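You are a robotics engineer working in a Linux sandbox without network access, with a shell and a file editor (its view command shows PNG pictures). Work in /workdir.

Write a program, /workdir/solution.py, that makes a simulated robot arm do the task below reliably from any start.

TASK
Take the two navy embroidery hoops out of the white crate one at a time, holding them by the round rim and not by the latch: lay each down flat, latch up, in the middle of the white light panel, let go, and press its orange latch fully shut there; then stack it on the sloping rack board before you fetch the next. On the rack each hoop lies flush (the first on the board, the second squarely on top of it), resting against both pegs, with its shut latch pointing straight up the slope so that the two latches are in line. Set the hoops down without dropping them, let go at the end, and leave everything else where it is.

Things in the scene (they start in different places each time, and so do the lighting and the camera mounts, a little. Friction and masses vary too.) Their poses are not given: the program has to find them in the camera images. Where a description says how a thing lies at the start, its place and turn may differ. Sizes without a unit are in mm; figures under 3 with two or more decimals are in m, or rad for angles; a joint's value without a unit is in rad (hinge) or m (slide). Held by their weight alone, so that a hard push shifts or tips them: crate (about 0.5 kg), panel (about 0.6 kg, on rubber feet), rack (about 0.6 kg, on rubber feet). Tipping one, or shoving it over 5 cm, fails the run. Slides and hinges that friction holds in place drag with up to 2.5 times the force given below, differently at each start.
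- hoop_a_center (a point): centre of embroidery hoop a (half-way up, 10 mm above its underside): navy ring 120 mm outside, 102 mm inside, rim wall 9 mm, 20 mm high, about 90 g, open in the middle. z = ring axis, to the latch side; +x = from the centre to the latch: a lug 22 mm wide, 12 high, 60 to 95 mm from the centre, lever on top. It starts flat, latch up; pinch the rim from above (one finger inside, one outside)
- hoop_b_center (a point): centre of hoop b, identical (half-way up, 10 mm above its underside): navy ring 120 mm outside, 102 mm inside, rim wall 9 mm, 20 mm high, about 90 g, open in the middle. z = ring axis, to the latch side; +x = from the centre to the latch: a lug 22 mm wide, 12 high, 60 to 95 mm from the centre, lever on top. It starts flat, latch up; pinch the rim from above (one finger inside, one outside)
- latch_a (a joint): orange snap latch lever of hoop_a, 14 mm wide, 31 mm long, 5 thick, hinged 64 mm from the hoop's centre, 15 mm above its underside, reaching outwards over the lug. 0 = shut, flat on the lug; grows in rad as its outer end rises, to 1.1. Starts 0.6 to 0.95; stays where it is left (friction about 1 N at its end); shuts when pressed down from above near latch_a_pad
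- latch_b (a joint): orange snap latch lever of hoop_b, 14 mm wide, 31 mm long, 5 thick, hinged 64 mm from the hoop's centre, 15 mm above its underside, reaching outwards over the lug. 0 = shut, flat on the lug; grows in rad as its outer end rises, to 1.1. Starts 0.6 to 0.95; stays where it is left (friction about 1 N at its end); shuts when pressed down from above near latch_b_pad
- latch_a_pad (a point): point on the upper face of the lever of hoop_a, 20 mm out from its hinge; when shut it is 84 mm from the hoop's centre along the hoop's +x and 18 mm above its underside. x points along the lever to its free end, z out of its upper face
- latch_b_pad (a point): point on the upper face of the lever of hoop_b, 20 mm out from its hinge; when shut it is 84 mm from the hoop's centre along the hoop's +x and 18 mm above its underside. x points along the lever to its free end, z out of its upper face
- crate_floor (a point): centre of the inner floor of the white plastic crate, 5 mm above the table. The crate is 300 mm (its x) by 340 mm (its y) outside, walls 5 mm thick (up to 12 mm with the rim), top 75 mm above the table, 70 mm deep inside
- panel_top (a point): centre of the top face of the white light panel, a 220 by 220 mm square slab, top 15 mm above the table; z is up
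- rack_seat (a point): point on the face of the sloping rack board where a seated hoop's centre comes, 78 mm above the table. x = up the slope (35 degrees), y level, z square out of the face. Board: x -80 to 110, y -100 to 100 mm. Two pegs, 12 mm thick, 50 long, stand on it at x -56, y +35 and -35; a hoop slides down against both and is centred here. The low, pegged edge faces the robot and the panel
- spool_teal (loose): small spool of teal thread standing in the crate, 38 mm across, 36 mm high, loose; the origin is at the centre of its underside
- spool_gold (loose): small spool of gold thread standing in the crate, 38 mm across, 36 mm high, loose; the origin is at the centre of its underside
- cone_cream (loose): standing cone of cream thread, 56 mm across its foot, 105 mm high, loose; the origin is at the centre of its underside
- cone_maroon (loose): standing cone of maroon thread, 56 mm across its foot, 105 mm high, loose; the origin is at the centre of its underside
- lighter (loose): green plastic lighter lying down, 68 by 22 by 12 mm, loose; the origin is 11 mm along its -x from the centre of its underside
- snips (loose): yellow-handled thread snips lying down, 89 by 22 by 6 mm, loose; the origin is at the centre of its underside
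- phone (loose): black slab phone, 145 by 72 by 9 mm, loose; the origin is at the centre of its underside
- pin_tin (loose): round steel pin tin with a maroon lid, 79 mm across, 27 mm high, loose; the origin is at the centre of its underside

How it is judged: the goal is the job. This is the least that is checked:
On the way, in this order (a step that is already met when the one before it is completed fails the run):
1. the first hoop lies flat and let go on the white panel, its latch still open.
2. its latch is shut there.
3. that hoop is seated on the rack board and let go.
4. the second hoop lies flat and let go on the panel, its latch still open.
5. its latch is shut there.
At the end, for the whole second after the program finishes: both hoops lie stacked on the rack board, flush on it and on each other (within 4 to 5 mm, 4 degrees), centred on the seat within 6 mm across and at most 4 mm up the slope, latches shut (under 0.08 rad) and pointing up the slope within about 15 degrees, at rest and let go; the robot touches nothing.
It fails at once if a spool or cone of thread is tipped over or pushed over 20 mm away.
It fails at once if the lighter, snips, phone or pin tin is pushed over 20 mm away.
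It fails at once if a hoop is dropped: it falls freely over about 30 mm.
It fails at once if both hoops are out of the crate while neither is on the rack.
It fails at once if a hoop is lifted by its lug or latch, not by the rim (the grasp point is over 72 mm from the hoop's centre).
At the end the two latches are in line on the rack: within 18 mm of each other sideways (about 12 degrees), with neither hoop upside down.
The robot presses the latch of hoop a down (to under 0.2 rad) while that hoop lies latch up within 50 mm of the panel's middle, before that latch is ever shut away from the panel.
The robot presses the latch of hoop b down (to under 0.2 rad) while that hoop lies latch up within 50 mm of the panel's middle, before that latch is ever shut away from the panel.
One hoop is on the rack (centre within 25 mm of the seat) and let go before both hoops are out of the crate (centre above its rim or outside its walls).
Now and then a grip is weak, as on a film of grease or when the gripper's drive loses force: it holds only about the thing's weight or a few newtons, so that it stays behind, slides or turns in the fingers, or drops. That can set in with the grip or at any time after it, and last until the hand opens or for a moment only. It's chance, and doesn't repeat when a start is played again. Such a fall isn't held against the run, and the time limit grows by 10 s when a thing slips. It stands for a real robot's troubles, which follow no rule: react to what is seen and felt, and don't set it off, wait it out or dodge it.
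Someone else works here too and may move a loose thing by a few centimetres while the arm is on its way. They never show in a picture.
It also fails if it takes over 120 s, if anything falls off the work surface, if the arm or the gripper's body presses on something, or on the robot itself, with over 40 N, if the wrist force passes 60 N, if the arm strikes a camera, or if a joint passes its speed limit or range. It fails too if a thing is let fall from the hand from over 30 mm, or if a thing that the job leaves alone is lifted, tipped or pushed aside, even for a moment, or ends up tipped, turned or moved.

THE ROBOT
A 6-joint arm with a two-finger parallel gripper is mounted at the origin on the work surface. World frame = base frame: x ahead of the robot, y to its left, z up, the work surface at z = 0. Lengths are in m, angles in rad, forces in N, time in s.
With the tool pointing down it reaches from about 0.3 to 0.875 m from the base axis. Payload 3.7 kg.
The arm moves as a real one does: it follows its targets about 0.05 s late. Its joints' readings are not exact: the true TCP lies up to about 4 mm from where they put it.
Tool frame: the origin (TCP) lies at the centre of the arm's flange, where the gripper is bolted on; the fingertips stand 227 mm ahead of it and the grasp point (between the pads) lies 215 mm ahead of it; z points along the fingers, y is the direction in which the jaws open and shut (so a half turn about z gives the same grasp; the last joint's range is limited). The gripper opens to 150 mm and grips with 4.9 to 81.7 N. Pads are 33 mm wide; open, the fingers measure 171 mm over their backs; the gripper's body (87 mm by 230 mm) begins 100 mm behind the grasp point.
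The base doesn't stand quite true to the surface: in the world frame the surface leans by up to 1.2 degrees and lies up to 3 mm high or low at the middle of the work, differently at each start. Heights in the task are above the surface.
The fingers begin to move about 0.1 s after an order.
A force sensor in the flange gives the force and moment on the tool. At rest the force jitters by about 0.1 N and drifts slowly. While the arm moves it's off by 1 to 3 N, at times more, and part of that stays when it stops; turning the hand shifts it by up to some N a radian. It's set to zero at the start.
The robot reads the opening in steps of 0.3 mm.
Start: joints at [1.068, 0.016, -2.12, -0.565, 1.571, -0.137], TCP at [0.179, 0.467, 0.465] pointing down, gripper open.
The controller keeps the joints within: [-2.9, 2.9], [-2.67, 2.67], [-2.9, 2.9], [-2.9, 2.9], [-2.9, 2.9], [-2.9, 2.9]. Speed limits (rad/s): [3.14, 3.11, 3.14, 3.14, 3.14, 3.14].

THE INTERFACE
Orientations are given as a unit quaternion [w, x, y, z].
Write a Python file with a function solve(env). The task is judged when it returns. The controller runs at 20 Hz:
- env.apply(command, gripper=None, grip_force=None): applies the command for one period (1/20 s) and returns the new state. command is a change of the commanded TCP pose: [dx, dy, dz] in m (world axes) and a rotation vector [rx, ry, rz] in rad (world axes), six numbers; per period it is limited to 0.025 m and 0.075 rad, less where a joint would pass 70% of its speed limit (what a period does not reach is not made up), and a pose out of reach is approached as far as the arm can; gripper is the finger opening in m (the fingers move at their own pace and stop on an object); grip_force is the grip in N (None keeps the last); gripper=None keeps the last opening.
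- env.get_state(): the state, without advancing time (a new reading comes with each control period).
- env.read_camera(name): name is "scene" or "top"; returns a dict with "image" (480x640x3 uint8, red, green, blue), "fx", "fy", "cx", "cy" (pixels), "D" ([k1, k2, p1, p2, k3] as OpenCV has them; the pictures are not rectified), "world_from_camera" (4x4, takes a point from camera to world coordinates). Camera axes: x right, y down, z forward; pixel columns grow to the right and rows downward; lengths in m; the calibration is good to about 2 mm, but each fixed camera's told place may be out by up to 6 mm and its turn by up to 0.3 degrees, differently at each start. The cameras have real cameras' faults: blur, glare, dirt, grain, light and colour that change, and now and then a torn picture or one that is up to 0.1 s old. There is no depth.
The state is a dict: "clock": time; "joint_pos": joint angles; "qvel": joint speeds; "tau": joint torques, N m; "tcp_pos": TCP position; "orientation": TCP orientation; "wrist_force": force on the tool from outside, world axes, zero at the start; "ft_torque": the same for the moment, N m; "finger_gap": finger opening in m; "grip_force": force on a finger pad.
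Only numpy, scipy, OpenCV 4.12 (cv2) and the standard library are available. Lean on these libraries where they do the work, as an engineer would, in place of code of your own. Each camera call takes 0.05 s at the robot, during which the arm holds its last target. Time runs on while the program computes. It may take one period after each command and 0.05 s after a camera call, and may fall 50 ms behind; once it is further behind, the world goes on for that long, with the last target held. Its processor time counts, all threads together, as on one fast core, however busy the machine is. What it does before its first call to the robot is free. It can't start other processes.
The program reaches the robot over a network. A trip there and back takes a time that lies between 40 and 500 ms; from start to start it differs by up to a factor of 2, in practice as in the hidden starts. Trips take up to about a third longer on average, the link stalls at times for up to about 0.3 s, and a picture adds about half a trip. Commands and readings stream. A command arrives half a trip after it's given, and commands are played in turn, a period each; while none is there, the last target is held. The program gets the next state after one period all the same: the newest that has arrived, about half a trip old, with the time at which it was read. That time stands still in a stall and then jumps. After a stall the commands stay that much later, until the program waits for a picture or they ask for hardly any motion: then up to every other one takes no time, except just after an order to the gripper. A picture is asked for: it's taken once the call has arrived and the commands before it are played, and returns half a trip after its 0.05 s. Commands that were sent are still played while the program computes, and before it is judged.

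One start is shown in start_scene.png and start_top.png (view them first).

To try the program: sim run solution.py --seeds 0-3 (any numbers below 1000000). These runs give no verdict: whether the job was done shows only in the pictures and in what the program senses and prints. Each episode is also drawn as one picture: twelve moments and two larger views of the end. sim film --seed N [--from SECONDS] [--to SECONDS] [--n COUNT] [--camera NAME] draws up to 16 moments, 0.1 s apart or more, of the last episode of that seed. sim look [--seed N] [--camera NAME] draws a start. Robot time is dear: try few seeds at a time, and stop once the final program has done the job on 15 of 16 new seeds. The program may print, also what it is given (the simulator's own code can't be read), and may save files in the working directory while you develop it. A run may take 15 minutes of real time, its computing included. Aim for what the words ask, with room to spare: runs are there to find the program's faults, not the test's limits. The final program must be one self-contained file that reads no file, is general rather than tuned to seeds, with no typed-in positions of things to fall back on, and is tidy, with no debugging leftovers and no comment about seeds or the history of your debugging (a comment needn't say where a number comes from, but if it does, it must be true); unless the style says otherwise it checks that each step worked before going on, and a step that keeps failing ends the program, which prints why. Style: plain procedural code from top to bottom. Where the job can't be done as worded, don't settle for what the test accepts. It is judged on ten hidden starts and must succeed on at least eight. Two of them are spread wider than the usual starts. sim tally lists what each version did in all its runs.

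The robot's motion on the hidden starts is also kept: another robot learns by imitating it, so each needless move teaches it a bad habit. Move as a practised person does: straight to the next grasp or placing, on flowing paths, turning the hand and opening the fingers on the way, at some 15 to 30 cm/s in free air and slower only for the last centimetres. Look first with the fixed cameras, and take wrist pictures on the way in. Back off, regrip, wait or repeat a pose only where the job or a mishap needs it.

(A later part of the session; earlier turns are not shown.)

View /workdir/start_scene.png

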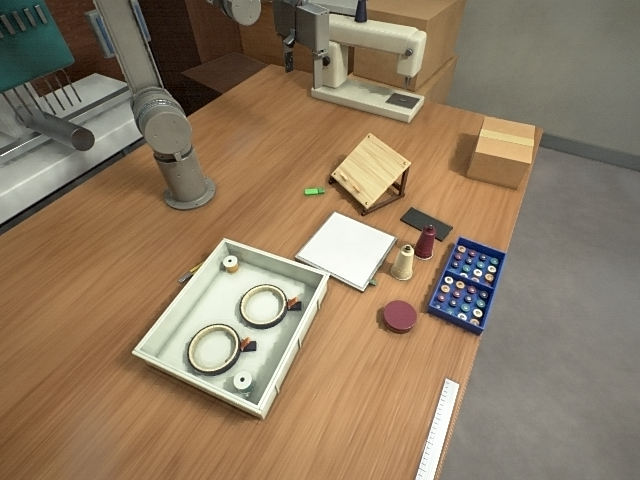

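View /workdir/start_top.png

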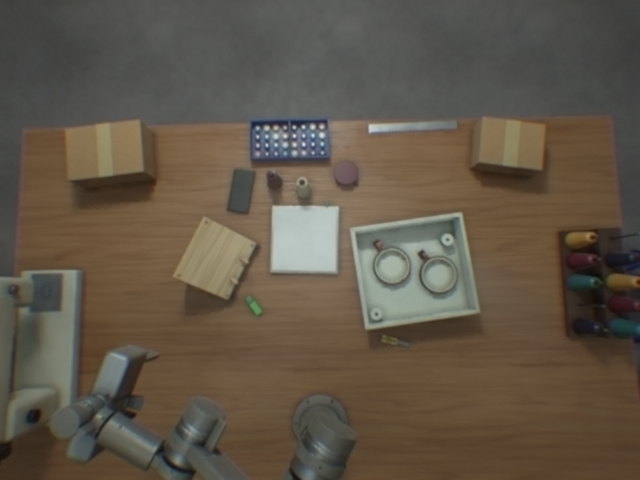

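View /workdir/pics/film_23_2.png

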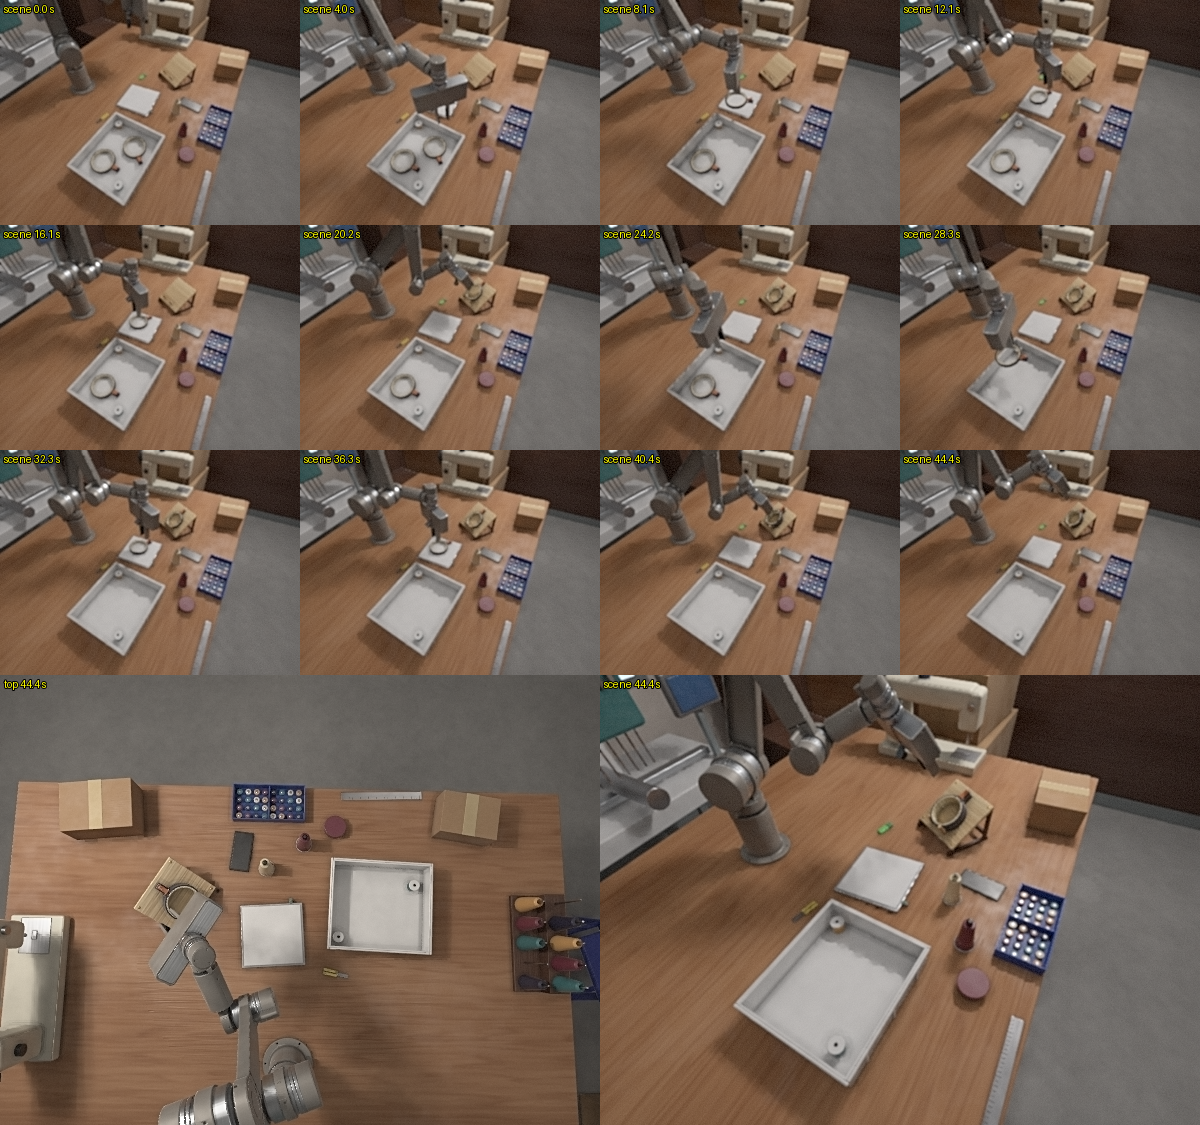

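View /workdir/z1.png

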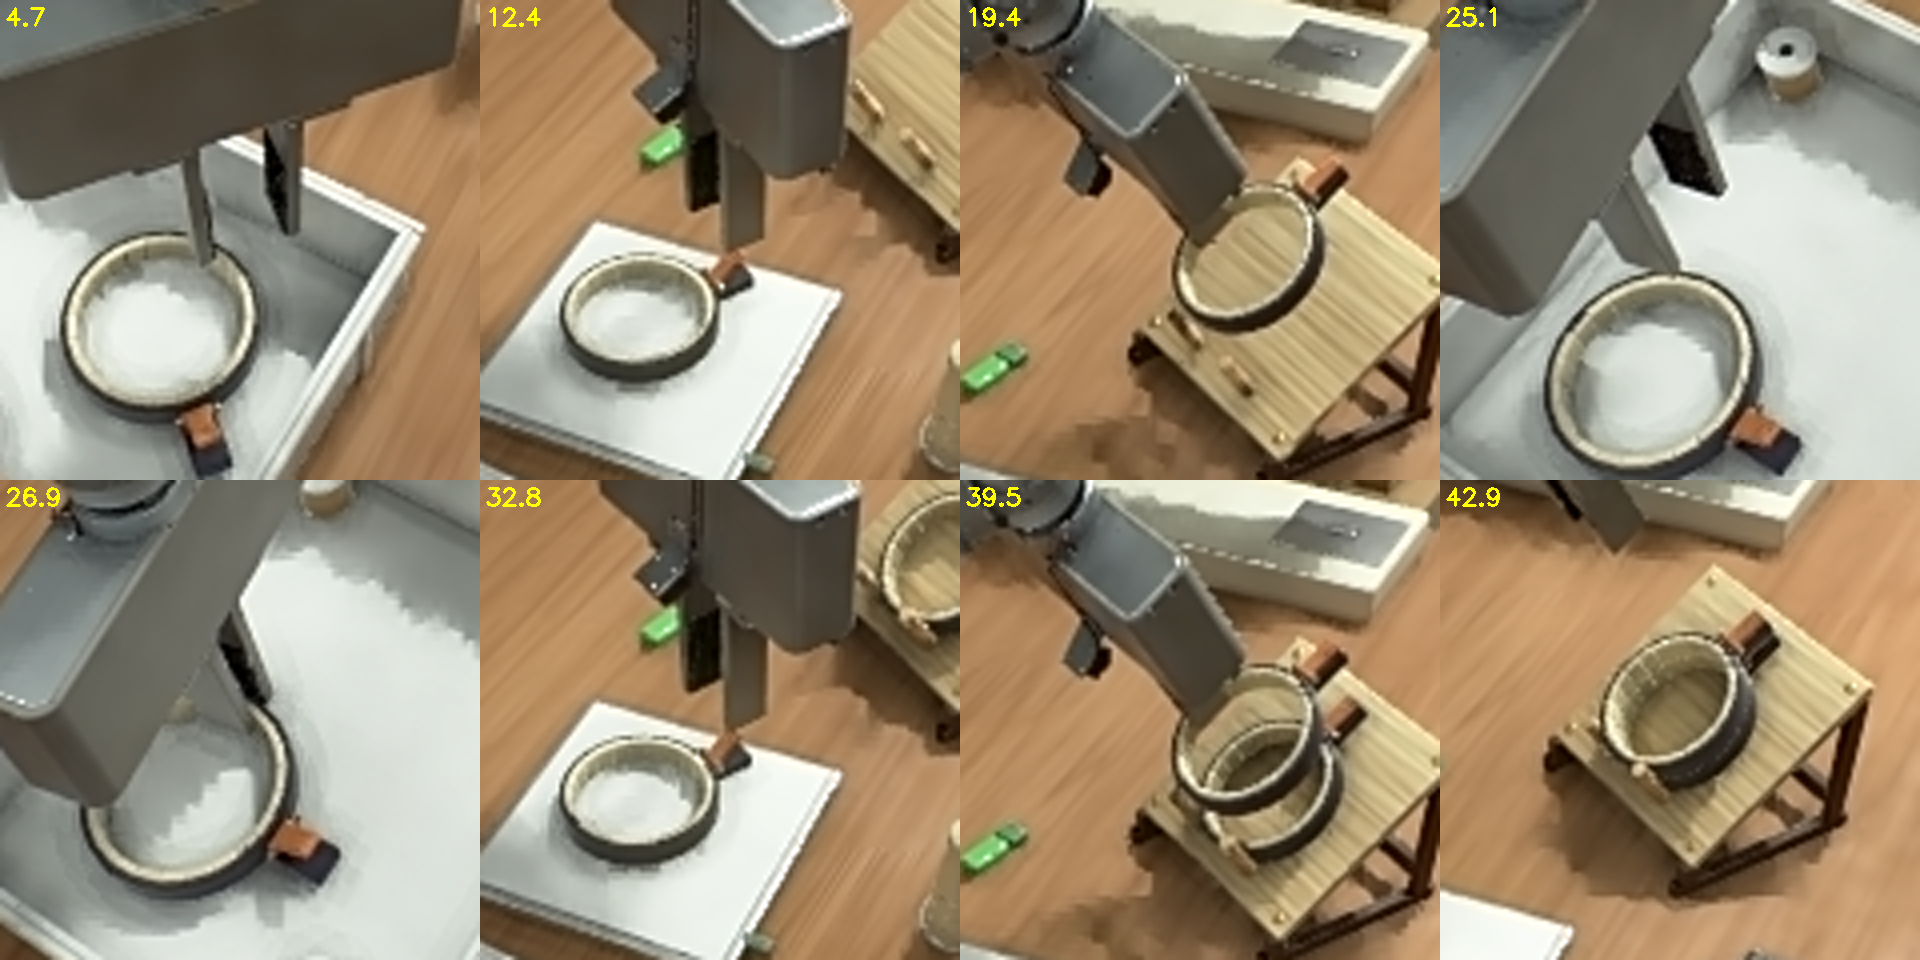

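```bash
cd /workdir; cat > tr.py <<'E'
import pickle,sys,numpy as np
import head as S
from scipy.spatial.transform import Rotation
np.set_printoptions(precision=1,suppress=True,linewidth=200)
L,SH=pickle.load(open('data/log%s.pkl'%sys.argv[1],'rb'))
R=[(float(a),float(b)) for a,b in zip(sys.argv[2::2],sys.argv[3::2])]
for e in L:
    if e[0]!='step': continue
    _,q,g,f,s=e
    if any(a<=s['clock']<=b for a,b in R):
        tip=s['tcp_pos']+.227*Rotation.from_quat(np.roll(s['orientation'],-1)).as_matrix()[:,2]
        print('%.2f'%s['clock'],q[:3]*1e3,tip*1e3,'F',s['wrist_force'],'M',s['ft_torque']*10,'gap %.1f %.1f'%(s['finger_gap']*1e3,s['grip_force']),g or '',f or '')
E
python3 tr.py 2 5.7 6.8 9.7 11.2 13.4 15.6 20.3 21.9; sim film --seed 2 --from 41.0 --to 42.1 --n 12
```

```text
5.75 [ 616.6 -196.2   10.8] [ 616.7 -196.2   11.5] F [-3.  -1.4 -0.1] M [-0.5 -0.1 -0.2] gap 40.0 0.0  
5.78 [ 616.6 -196.2   10.8] [ 616.7 -196.3   11.2] F [-3.1 -0.9  0.7] M [-0.4 -0.1 -0.2] gap 40.0 0.0  
5.83 [ 616.6 -196.2   10.8] [ 616.9 -196.3   11.3] F [-3.  -1.2  1.2] M [-0.5 -0.2 -0.2] gap 40.0 0.0  
5.88 [ 616.6 -196.2   10.8] [ 617.  -196.4   11.4] F [-3.1 -1.1  1. ] M [-0.5 -0.2 -0.3] gap 40.0 0.0  
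5.95 [ 616.6 -196.2   10.8] [ 617.  -196.4   11.4] F [-3.4 -1.   0.9] M [-0.4 -0.2 -0.2] gap 38.7 0.0  
6.00 [ 616.6 -196.2   10.8] [ 617.  -196.4   11.4] F [-3.2 -1.1  0.8] M [-0.4 -0.2 -0.2] gap 32.9 0.0  
6.03 [ 616.6 -196.2   10.8] [ 617.  -196.4   11.4] F [-3.2 -1.1  0.9] M [-0.5 -0.2 -0.4] gap 29.0 0.0  
6.10 [ 616.6 -196.2   10.8] [ 617.  -196.4   11.4] F [-3.1 -1.   0.9] M [-0.5 -0.2 -0.2] gap 16.5 0.0  
6.12 [ 616.6 -196.2   10.8] [ 617.  -196.4   11.4] F [-3.1 -1.1  0.8] M [-0.4 -0.1 -0.3] gap 12.2 0.0  
6.20 [ 616.6 -196.2   10.8] [ 617.  -196.3   11.4] F [-2.8 -0.9  0.5] M [-0.7  0.  -0.2] gap 7.9 35.4  
6.23 [ 616.6 -196.2   10.8] [ 617.  -196.3   11.4] F [-3.  -1.   0.5] M [-0.5 -0.  -0.2] gap 7.9 35.4  
6.30 [ 616.6 -196.2   10.8] [ 617.  -196.3   11.4] F [-2.8 -1.  -0. ] M [-0.6 -0.2 -0.2] gap 7.9 35.4  
6.33 [ 616.6 -196.2   11. ] [ 617.  -196.3   11.4] F [-2.8 -1.1  0. ] M [-0.4  0.  -0.3] gap 7.9 35.4  
6.40 [ 616.6 -196.2   12. ] [ 617.1 -196.3   11.5] F [-3.2 -1.  -0. ] M [-0.2 -0.1 -0.2] gap 7.9 35.4  
6.45 [ 616.6 -196.2   14.4] [ 617.1 -196.4   11.5] F [-3.1 -0.9  0. ] M [-0.2 -0.  -0.3] gap 7.9 35.4  
6.48 [ 616.6 -196.2   18.8] [ 617.1 -196.4   11.6] F [-3.2 -0.9 -0.3] M [-0.2 -0.1 -0.3] gap 7.9 35.4  
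6.55 [ 616.6 -196.2   25.4] [ 617.1 -196.4   12.2] F [-2.7 -1.1 -1. ] M [-0.  -0.7 -0.3] gap 7.9 35.4  
6.59 [ 616.6 -196.2   34. ] [ 616.8 -196.2   13.1] F [-3.1 -0.9 -1.7] M [ 0.1 -0.7 -0.2] gap 7.9 35.4  
6.65 [ 616.6 -196.2   44. ] [ 616.  -195.9   16.1] F [-2.9 -0.9 -2.8] M [ 0.  -0.8 -0.3] gap 7.9 35.4  
6.70 [ 616.6 -196.2   54.8] [ 615.3 -195.6   21.1] F [-2.3 -0.7 -3.6] M [ 0.2 -0.6 -0.2] gap 7.9 35.4  
6.74 [ 616.6 -196.2   65.8] [ 615.  -195.4   27.2] F [-1.6 -0.4 -2.6] M [ 0.2 -0.3 -0.2] gap 7.9 35.4  
6.80 [ 616.6 -196.2   76.8] [ 615.2 -195.5   38.4] F [-1.5 -0.3 -2.5] M [ 0.2 -0.6 -0.2] gap 7.9 35.4  
9.74 [374.3 101.5  27. ] [374.9 102.1  29.7] F [ 0.2 -0.7 -0.8] M [-0.2  0.5  0. ] gap 8.5 10.5  
9.79 [374.3 101.5  27. ] [374.7 102.1  29.2] F [-0.3 -0.6 -0.6] M [-0.1  0.4 -0.1] gap 8.5 10.5  
9.85 [374.3 101.6  26.6] [374.5 102.   28.9] F [-0.5 -0.5 -0.8] M [-0.2  0.6 -0.1] gap 8.5 10.5  
9.88 [374.3 101.6  26.2] [374.6 102.1  28.9] F [-0.4 -0.4 -1. ] M [ 0.   0.6 -0.1] gap 8.5 10.5  
9.94 [374.3 101.6  25.8] [374.9 102.1  28.7] F [-0.5 -0.9 -1. ] M [-0.1  0.4 -0.1] gap 8.5 10.5  
9.99 [374.3 101.6  25.4] [374.9 102.1  28.2] F [-0.2 -0.7 -0.8] M [ 0.1  0.3 -0.1] gap 8.5 10.5  
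10.04 [374.3 101.6  25. ] [374.6 102.   27.7] F [-0.5 -0.3 -0.7] M [-0.1  0.6 -0.1] gap 8.5 10.5  
10.10 [374.3 101.6  24.6] [374.6 102.   27.4] F [-0.1 -0.6 -1.2] M [-0.   0.6 -0. ] gap 8.5 10.5  
10.15 [374.3 101.6  24.2] [374.7 102.   27.2] F [-0.2 -0.8 -1.2] M [ 0.   0.6 -0.2] gap 8.5 10.5  
10.20 [374.3 101.6  23.8] [374.7 102.   26.7] F [-0.2 -0.9 -0.9] M [-0.1  0.5 -0.1] gap 8.5 10.5  
10.24 [374.3 101.6  23.4] [374.7 102.   26.3] F [-0.2 -1.2 -1. ] M [ 0.   0.5 -0.1] gap 8.5 10.5  
10.29 [374.3 101.6  23. ] [374.6 102.   25.9] F [-0.  -1.  -1.4] M [-0.   0.6 -0.1] gap 8.5 10.5  
10.35 [374.3 101.6  22.6] [374.6 102.   25.4] F [-0.2 -0.7 -1.2] M [-0.   0.6 -0.1] gap 8.5 10.5  
10.40 [374.3 101.6  22.2] [374.6 102.   25. ] F [-0.5 -0.7 -0.7] M [-0.2  0.7 -0.2] gap 8.5 10.5  
10.43 [374.3 101.6  21.8] [374.6 102.   24.7] F [-0.2 -0.9 -0.4] M [-0.1  0.8 -0.2] gap 8.5 10.5  
10.49 [374.3 101.6  21.4] [374.6 102.   24.3] F [-0.9 -1.  -0.6] M [ 0.2  0.9 -0.2] gap 8.5 10.5  
10.54 [374.3 101.6  21. ] [374.7 102.   23.9] F [-1.6 -0.5  2.1] M [ 0.4  3.3 -0.1] gap 8.5 10.6  
10.60 [374.3 101.6  20.6] [374.7 102.   23.8] F [-8.1 -1.2 15.5] M [-0.4 19.   0. ] gap 8.5 10.7  
10.62 [374.3 101.6  20.2] [374.8 102.   23.7] F [-8.7 -1.  18. ] M [-0.3 21.4 -0.1] gap 8.5 10.7  
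10.68 [374.3 101.6  23.8] [374.8 102.1  23.6] F [-10.4  -0.   21.8] M [ 1.9 25.5  0.1] gap 8.5 10.7 0.04 40.0
10.74 [374.3 101.6  23.8] [374.9 102.1  23.3] F [-10.4   0.   22.5] M [ 2.6 25.6 -0.2] gap 8.5 10.6  
10.79 [374.3 101.6  23.8] [374.9 102.2  23. ] F [-10.8  -0.1  23. ] M [ 3.2 26.  -0.4] gap 8.5 10.7  
10.85 [374.3 101.6  23.8] [375.  102.3  22.6] F [-10.9  -0.3  23.1] M [ 3.8 25.9 -0.6] gap 8.5 10.7  
10.89 [374.3 101.6  23.8] [375.  102.3  22.3] F [-7.9  0.3 21. ] M [ 5.  18.7 -0.9] gap 8.5 10.5  
10.95 [374.3 101.6  23.9] [374.1 102.1  22.7] F [ 0.9 -1.  -0.2] M [ 1.1 -3.6 -0.2] gap 7.9 37.5  
10.99 [374.3 101.6  24.7] [374.1 101.9  23.9] F [ 0.2 -1.5 -0.6] M [-0.1  0.8 -0. ] gap 7.9 37.7  
11.04 [374.3 101.6  26.7] [374.7 102.   24.9] F [ 0.4 -1.   0.6] M [-0.  -0.5 -0.3] gap 9.2 0.0  
11.09 [374.3 101.6  30.3] [374.7 102.   24.9] F [ 0.  -1.  -0.2] M [-0.   0.  -0.1] gap 15.2 0.0  
11.14 [374.3 101.6  35.7] [374.6 102.   24.8] F [-0.1 -1.  -0.4] M [-0.2  0.1 -0.1] gap 22.9 0.0  
11.19 [374.5 101.7  42.6] [374.4 101.9  24.6] F [-0.  -1.1  0.2] M [-0.1 -0.2 -0.1] gap 31.4 0.0  
13.44 [464.9 148.   41.6] [463.6 146.5  46.3] F [-2.1 -0.8  1.9] M [ 0.3  3.5 -0.1] gap 0.3 1.0  
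13.47 [465.  148.1  41.2] [463.9 147.   45.1] F [-1.8 -1.   1.8] M [-0.7  3.4 -0.2] gap 0.3 0.9  
13.55 [465.  148.2  41.1] [464.5 147.8  43. ] F [-1.9 -1.2  1.6] M [-1.8  2.9 -0.1] gap 0.3 0.8  
13.58 [465.  148.2  41. ] [464.7 148.1  42.3] F [-1.7 -1.9  1.2] M [-2.2  2.8 -0.1] gap 0.3 0.8  
13.65 [465.  148.2  40.8] [465.  148.3  41.6] F [-0.6 -1.3  1.5] M [-2.6  2.7  0. ] gap 0.3 0.8  
13.68 [465.  148.2  40.5] [465.1 148.4  41.6] F [-0.5 -1.4  1.4] M [-2.6  2.9  0. ] gap 0.3 0.8  
13.74 [465.  148.2  40.3] [465.3 148.5  41.6] F [-0.4 -1.   0.4] M [-1.2  1.8 -0.1] gap 0.3 0.4  
13.78 [465.  148.2  40.1] [465.4 148.5  41.7] F [ 0.3 -0.7 -0.2] M [-0.3  0.8  0. ] gap 0.6 0.1  
13.84 [465.  148.2  39.8] [465.6 148.5  41.8] F [ 0.6 -0.8 -0.2] M [-0.1  0.2  0.1] gap 0.6 0.0  
13.88 [465.  148.2  39.6] [465.7 148.6  41.6] F [ 0.1 -0.7  0.3] M [-0.4  1.1 -0. ] gap 0.3 0.3  
13.95 [465.  148.2  39.3] [465.8 148.6  41.4] F [-0.8 -0.8  1.4] M [-0.5  3.   0.1] gap 0.3 0.9  
14.00 [465.  148.2  39.1] [465.8 148.6  41.1] F [-1.  -0.9  1.2] M [-0.2  2.8 -0. ] gap 0.3 0.9  
14.05 [465.  148.2  38.8] [465.8 148.7  40.8] F [-0.6 -0.5  1.5] M [0.1 2.7 0. ] gap 0.3 0.9  
14.10 [465.  148.2  38.6] [465.8 148.8  40.6] F [-0.6 -0.6  1.6] M [ 0.2  2.6 -0. ] gap 0.3 0.9  
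14.15 [465.  148.3  38.4] [465.9 148.8  40.3] F [-0.5 -0.4  1.8] M [0.4 2.4 0.2] gap 0.3 0.9  
14.20 [465.  148.3  38.1] [465.9 148.9  40.1] F [-0.7 -0.4  1.8] M [0.8 2.6 0. ] gap 0.3 0.9  
14.24 [465.  148.3  37.9] [466.  148.9  39.8] F [-0.8 -0.1  1.6] M [1.  2.7 0.1] gap 0.3 1.0  
14.30 [465.  148.3  37.6] [465.9 148.9  39.6] F [-0.4  0.5  2. ] M [1.7 1.9 0.1] gap 0.3 1.0  
14.35 [465.  148.3  37.4] [465.9 149.   39.3] F [-0.3  0.4  2. ] M [2.2 1.  0.1] gap 0.3 1.0  
14.39 [465.  148.3  37.1] [465.9 149.   39.1] F [0.1 0.5 2.3] M [2.8 0.4 0. ] gap 0.3 1.1  
14.44 [465.  148.3  36.9] [465.9 149.   38.9] F [0.4 0.9 2.5] M [ 3.3 -0.4  0.1] gap 0.3 1.1  
14.49 [465.  148.3  36.7] [465.9 149.   38.7] F [0.9 1.1 2.4] M [ 4.  -1.2  0.1] gap 0.3 1.1  
14.54 [465.  148.3  36.4] [465.9 149.   38.4] F [0.6 1.3 2.3] M [ 4.7 -1.9 -0. ] gap 0.3 1.2  
14.60 [465.  148.3  36.2] [465.9 149.1  38.1] F [1.3 2.1 2.7] M [ 5.4 -2.6  0.1] gap 0.3 1.2  
14.63 [465.  148.3  35.9] [465.9 149.1  38. ] F [1.5 1.6 2.7] M [ 4.4 -3.   0. ] gap 0.6 1.2  
14.68 [465.  148.3  35.7] [465.8 149.   37.7] F [1.8 1.1 2.4] M [ 3.9 -3.4  0. ] gap 0.6 1.1  
14.73 [465.  148.3  35.4] [465.8 149.   37.4] F [1.8 1.1 2.3] M [ 3.7 -3.7 -0. ] gap 0.6 1.1  
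14.79 [465.  148.3  35.2] [465.7 149.   37.1] F [1.3 0.9 2.1] M [ 3.6 -3.8 -0. ] gap 0.6 1.1  
14.83 [465.  148.3  35. ] [465.6 149.   36.8] F [1.1 0.9 2.2] M [ 3.7 -3.7 -0. ] gap 0.6 1.1  
14.89 [465.  148.3  34.7] [465.6 148.9  36.5] F [1.4 1.1 2.3] M [ 3.7 -3.6  0. ] gap 0.6 1.1  
14.94 [465.  148.3  34.5] [465.5 148.9  36.2] F [1.5 0.9 2.2] M [ 3.8 -3.6 -0. ] gap 0.6 1.2  
14.99 [465.  148.3  34.2] [465.6 148.9  36. ] F [-0.9  0.9  6.7] M [3.1 1.6 0. ] gap 0.6 3.3  
15.04 [465.  148.3  34. ] [465.6 148.9  35.9] F [-3.   0.6 10.7] M [2.1 7.  0. ] gap 0.3 5.2  
15.09 [465.  148.3  33.7] [465.7 148.9  35.9] F [-5.1  0.8 13.6] M [ 1.6 11.4 -0.1] gap 0.3 6.7  
15.15 [465.  148.3  35.9] [465.7 148.9  35.8] F [-7.   0.4 17.3] M [ 0.7 16.5 -0.2] gap 0.3 8.4 0.04 
15.19 [465.  148.3  36.1] [465.8 148.9  35.7] F [-8.5  0.  19.7] M [ 0.1 20.3 -0.2] gap 0.3 9.8  
15.23 [465.  148.3  36.7] [465.8 148.9  35.7] F [-9.7 -0.3 22.6] M [-0.6 24.1 -0.3] gap 0.3 11.1  
15.30 [465.  148.3  38.4] [465.6 148.9  35.8] F [-3.2  1.4 13.3] M [ 2.9  7.6 -0. ] gap 0.3 6.8  
15.34 [464.8 148.2  41.2] [465.1 148.7  36.2] F [-0.1  0.1  0.8] M [-0.  -0.2  0. ] gap 0.6 0.1  
15.38 [464.  147.7  45. ] [464.7 148.4  36.2] F [0.6 0.1 0.8] M [ 0.  -0.9 -0. ] gap 0.6 0.2  
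15.44 [461.9 146.6  49.2] [463.9 148.3  36.3] F [ 0.4 -0.2  0.3] M [-0.3 -0.1 -0.1] gap 5.2 0.0  
15.50 [458.3 144.6  53.1] [463.  148.1  37.8] F [-0.4  0.2 -0.5] M [-0.2 -0.1  0.1] gap 14.0 0.0  
15.54 [452.9 141.7  56.2] [462.6 148.1  40.3] F [-0.5 -0.6 -1. ] M [-0.1 -0.2 -0.1] gap 21.0 0.0  
15.59 [446.  138.   58.1] [462.4 147.9  44.9] F [ 0.2 -0.4 -0.7] M [ 0.1 -0.5 -0. ] gap 29.6 0.0  
20.32 [496.1 393.5  96.6] [494.1 390.6 103.3] F [ 0.  -1.6 -1.1] M [-6.8  4.6 -0.1] gap 7.9 37.0  
20.38 [496.3 393.8  95.9] [495.  392.  100.6] F [ 0.1 -0.9 -2.1] M [-6.7  4.7 -0. ] gap 7.9 37.0  
20.43 [496.4 394.   95.6] [495.6 393.1  98.6] F [-0.5 -1.2 -1.2] M [-6.7  4.6 -0.1] gap 7.9 37.0  
20.48 [496.4 394.   95.5] [496.2 393.8  97.4] F [ 0.3 -0.9 -1.2] M [-6.7  4.6 -0.1] gap 7.9 37.0  
20.52 [496.4 394.   95.5] [496.5 394.3  96.7] F [-0.4 -1.2 -1.7] M [-6.6  4.6 -0.2] gap 7.9 37.0  10.0
20.57 [496.6 394.3  95.2] [496.6 394.4  96.5] F [-0.2 -1.2 -1.7] M [-6.6  4.7 -0.1] gap 7.9 37.0  
20.62 [496.7 394.5  94.8] [496.7 394.5  96.6] F [-0.2 -1.2 -1.3] M [-6.5  4.4 -0.1] gap 7.9 37.0  
20.68 [496.9 394.7  94.4] [496.7 394.4  96.6] F [-0.3 -1.2 -1.5] M [-6.7  4.6 -0.2] gap 8.5 10.7  
20.73 [497. 395.  94.] [496.9 394.5  96.7] F [-0.8 -1.5 -1.5] M [-6.6  4.7 -0.2] gap 8.5 10.8  
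20.77 [497.1 395.2  93.6] [497.  394.6  96.6] F [-0.2 -1.2 -1.1] M [-6.6  4.6 -0.2] gap 8.5 10.8  
20.82 [497.3 395.5  93.2] [497.3 395.   96.3] F [-0.9 -1.3 -0.9] M [-6.5  4.4 -0.2] gap 8.5 10.8  
20.88 [497.4 395.7  92.8] [497.4 395.3  95.6] F [-0.6 -1.3 -1.2] M [-6.6  4.7 -0.2] gap 8.5 10.8  
20.93 [497.6 395.9  92.4] [497.5 395.5  95.1] F [-0.4 -0.8 -1.1] M [-6.7  4.6 -0.1] gap 8.5 10.8  
20.98 [497.7 396.2  92. ] [497.6 395.7  94.6] F [-0.2 -1.  -1.3] M [-6.6  4.7 -0.1] gap 8.5 10.8  
21.02 [497.9 396.4  91.6] [497.7 395.9  94.2] F [-0.2 -0.1 -1. ] M [-6.8  4.6 -0. ] gap 8.5 10.8  
21.08 [498.  396.7  91.3] [497.8 396.2  93.7] F [-0.  -0.3 -1.3] M [-6.8  4.8 -0. ] gap 8.5 10.8  
21.13 [498.2 396.9  90.9] [498.  396.4  93.3] F [-0.7 -0.7 -1. ] M [-6.7  4.6 -0.1] gap 8.5 10.8  
21.17 [498.3 397.1  90.5] [498.1 396.6  93. ] F [-0.9 -1.1 -0.6] M [-6.6  4.5 -0.3] gap 8.5 10.8  
21.23 [498.4 397.4  90.1] [498.3 396.9  92.9] F [-5.  -5.   4.3] M [-8.7  8.4  1.3] gap 8.5 10.8  
21.27 [498.6 397.6  89.7] [498.5 397.2  92.9] F [-5.5 -5.4  6.7] M [-7.4  8.5  1.7] gap 8.5 10.8  
21.33 [497.7 396.1  92.2] [498.8 397.5  92.9] F [-6.1 -6.2  8.6] M [-6.5  8.9  1.9] gap 8.5 10.7 0.04 40.0
21.38 [497.7 396.1  92.2] [499.1 397.9  92.9] F [-6.2 -7.   9.6] M [-5.8  9.   2.1] gap 8.5 10.7  
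21.43 [497.7 396.1  92.2] [499.3 398.1  92.9] F [-6.7 -7.5 11.1] M [-5.7  9.4  2.1] gap 8.5 10.7  
21.48 [497.7 396.1  92.2] [499.1 398.   93. ] F [-0.2 -0.7 -1.2] M [-6.4  3.9 -0.2] gap 7.9 38.8  
21.52 [497.7 396.1  92.2] [498.4 397.4  93.1] F [-0.7 -1.1 -1.4] M [-7.  5. -0.] gap 7.9 38.8  
21.58 [497.6 396.   92.4] [497.8 397.1  93.2] F [-0.5 -1.4 -0.9] M [-6.9  4.  -0.2] gap 8.5 0.9  
21.63 [497.3 395.5  93.1] [497.8 397.1  93.2] F [-0.2 -1.2 -0.4] M [-5.7  3.5 -0.1] gap 14.0 0.0  
21.66 [496.7 394.5  94.9] [497.8 397.1  93.2] F [-0.1 -1.2 -0.1] M [-5.7  3.4 -0.1] gap 17.7 0.0  
21.73 [495.5 392.5  98.1] [497.8 397.   93. ] F [-0.2 -1.  -0.4] M [-5.6  3.4 -0.1] gap 28.7 0.0  
21.77 [493.7 389.5 103. ] [497.7 396.8  93.1] F [-0.2 -1.  -0.5] M [-5.6  3.5 -0.2] gap 35.7 0.0  
21.82 [491.4 385.6 109.3] [497.5 396.2  93.6] F [ 0.6 -1.1 -1.1] M [-5.6  3.4 -0.1] gap 38.1 0.0  
21.88 [488.6 381.  116.7] [496.5 394.7  95.5] F [ 0.6 -1.8 -0.8] M [-5.6  3.4 -0.1] gap 39.3 0.0 0.04 
picture: /workdir/pics/part_0_2.png
```

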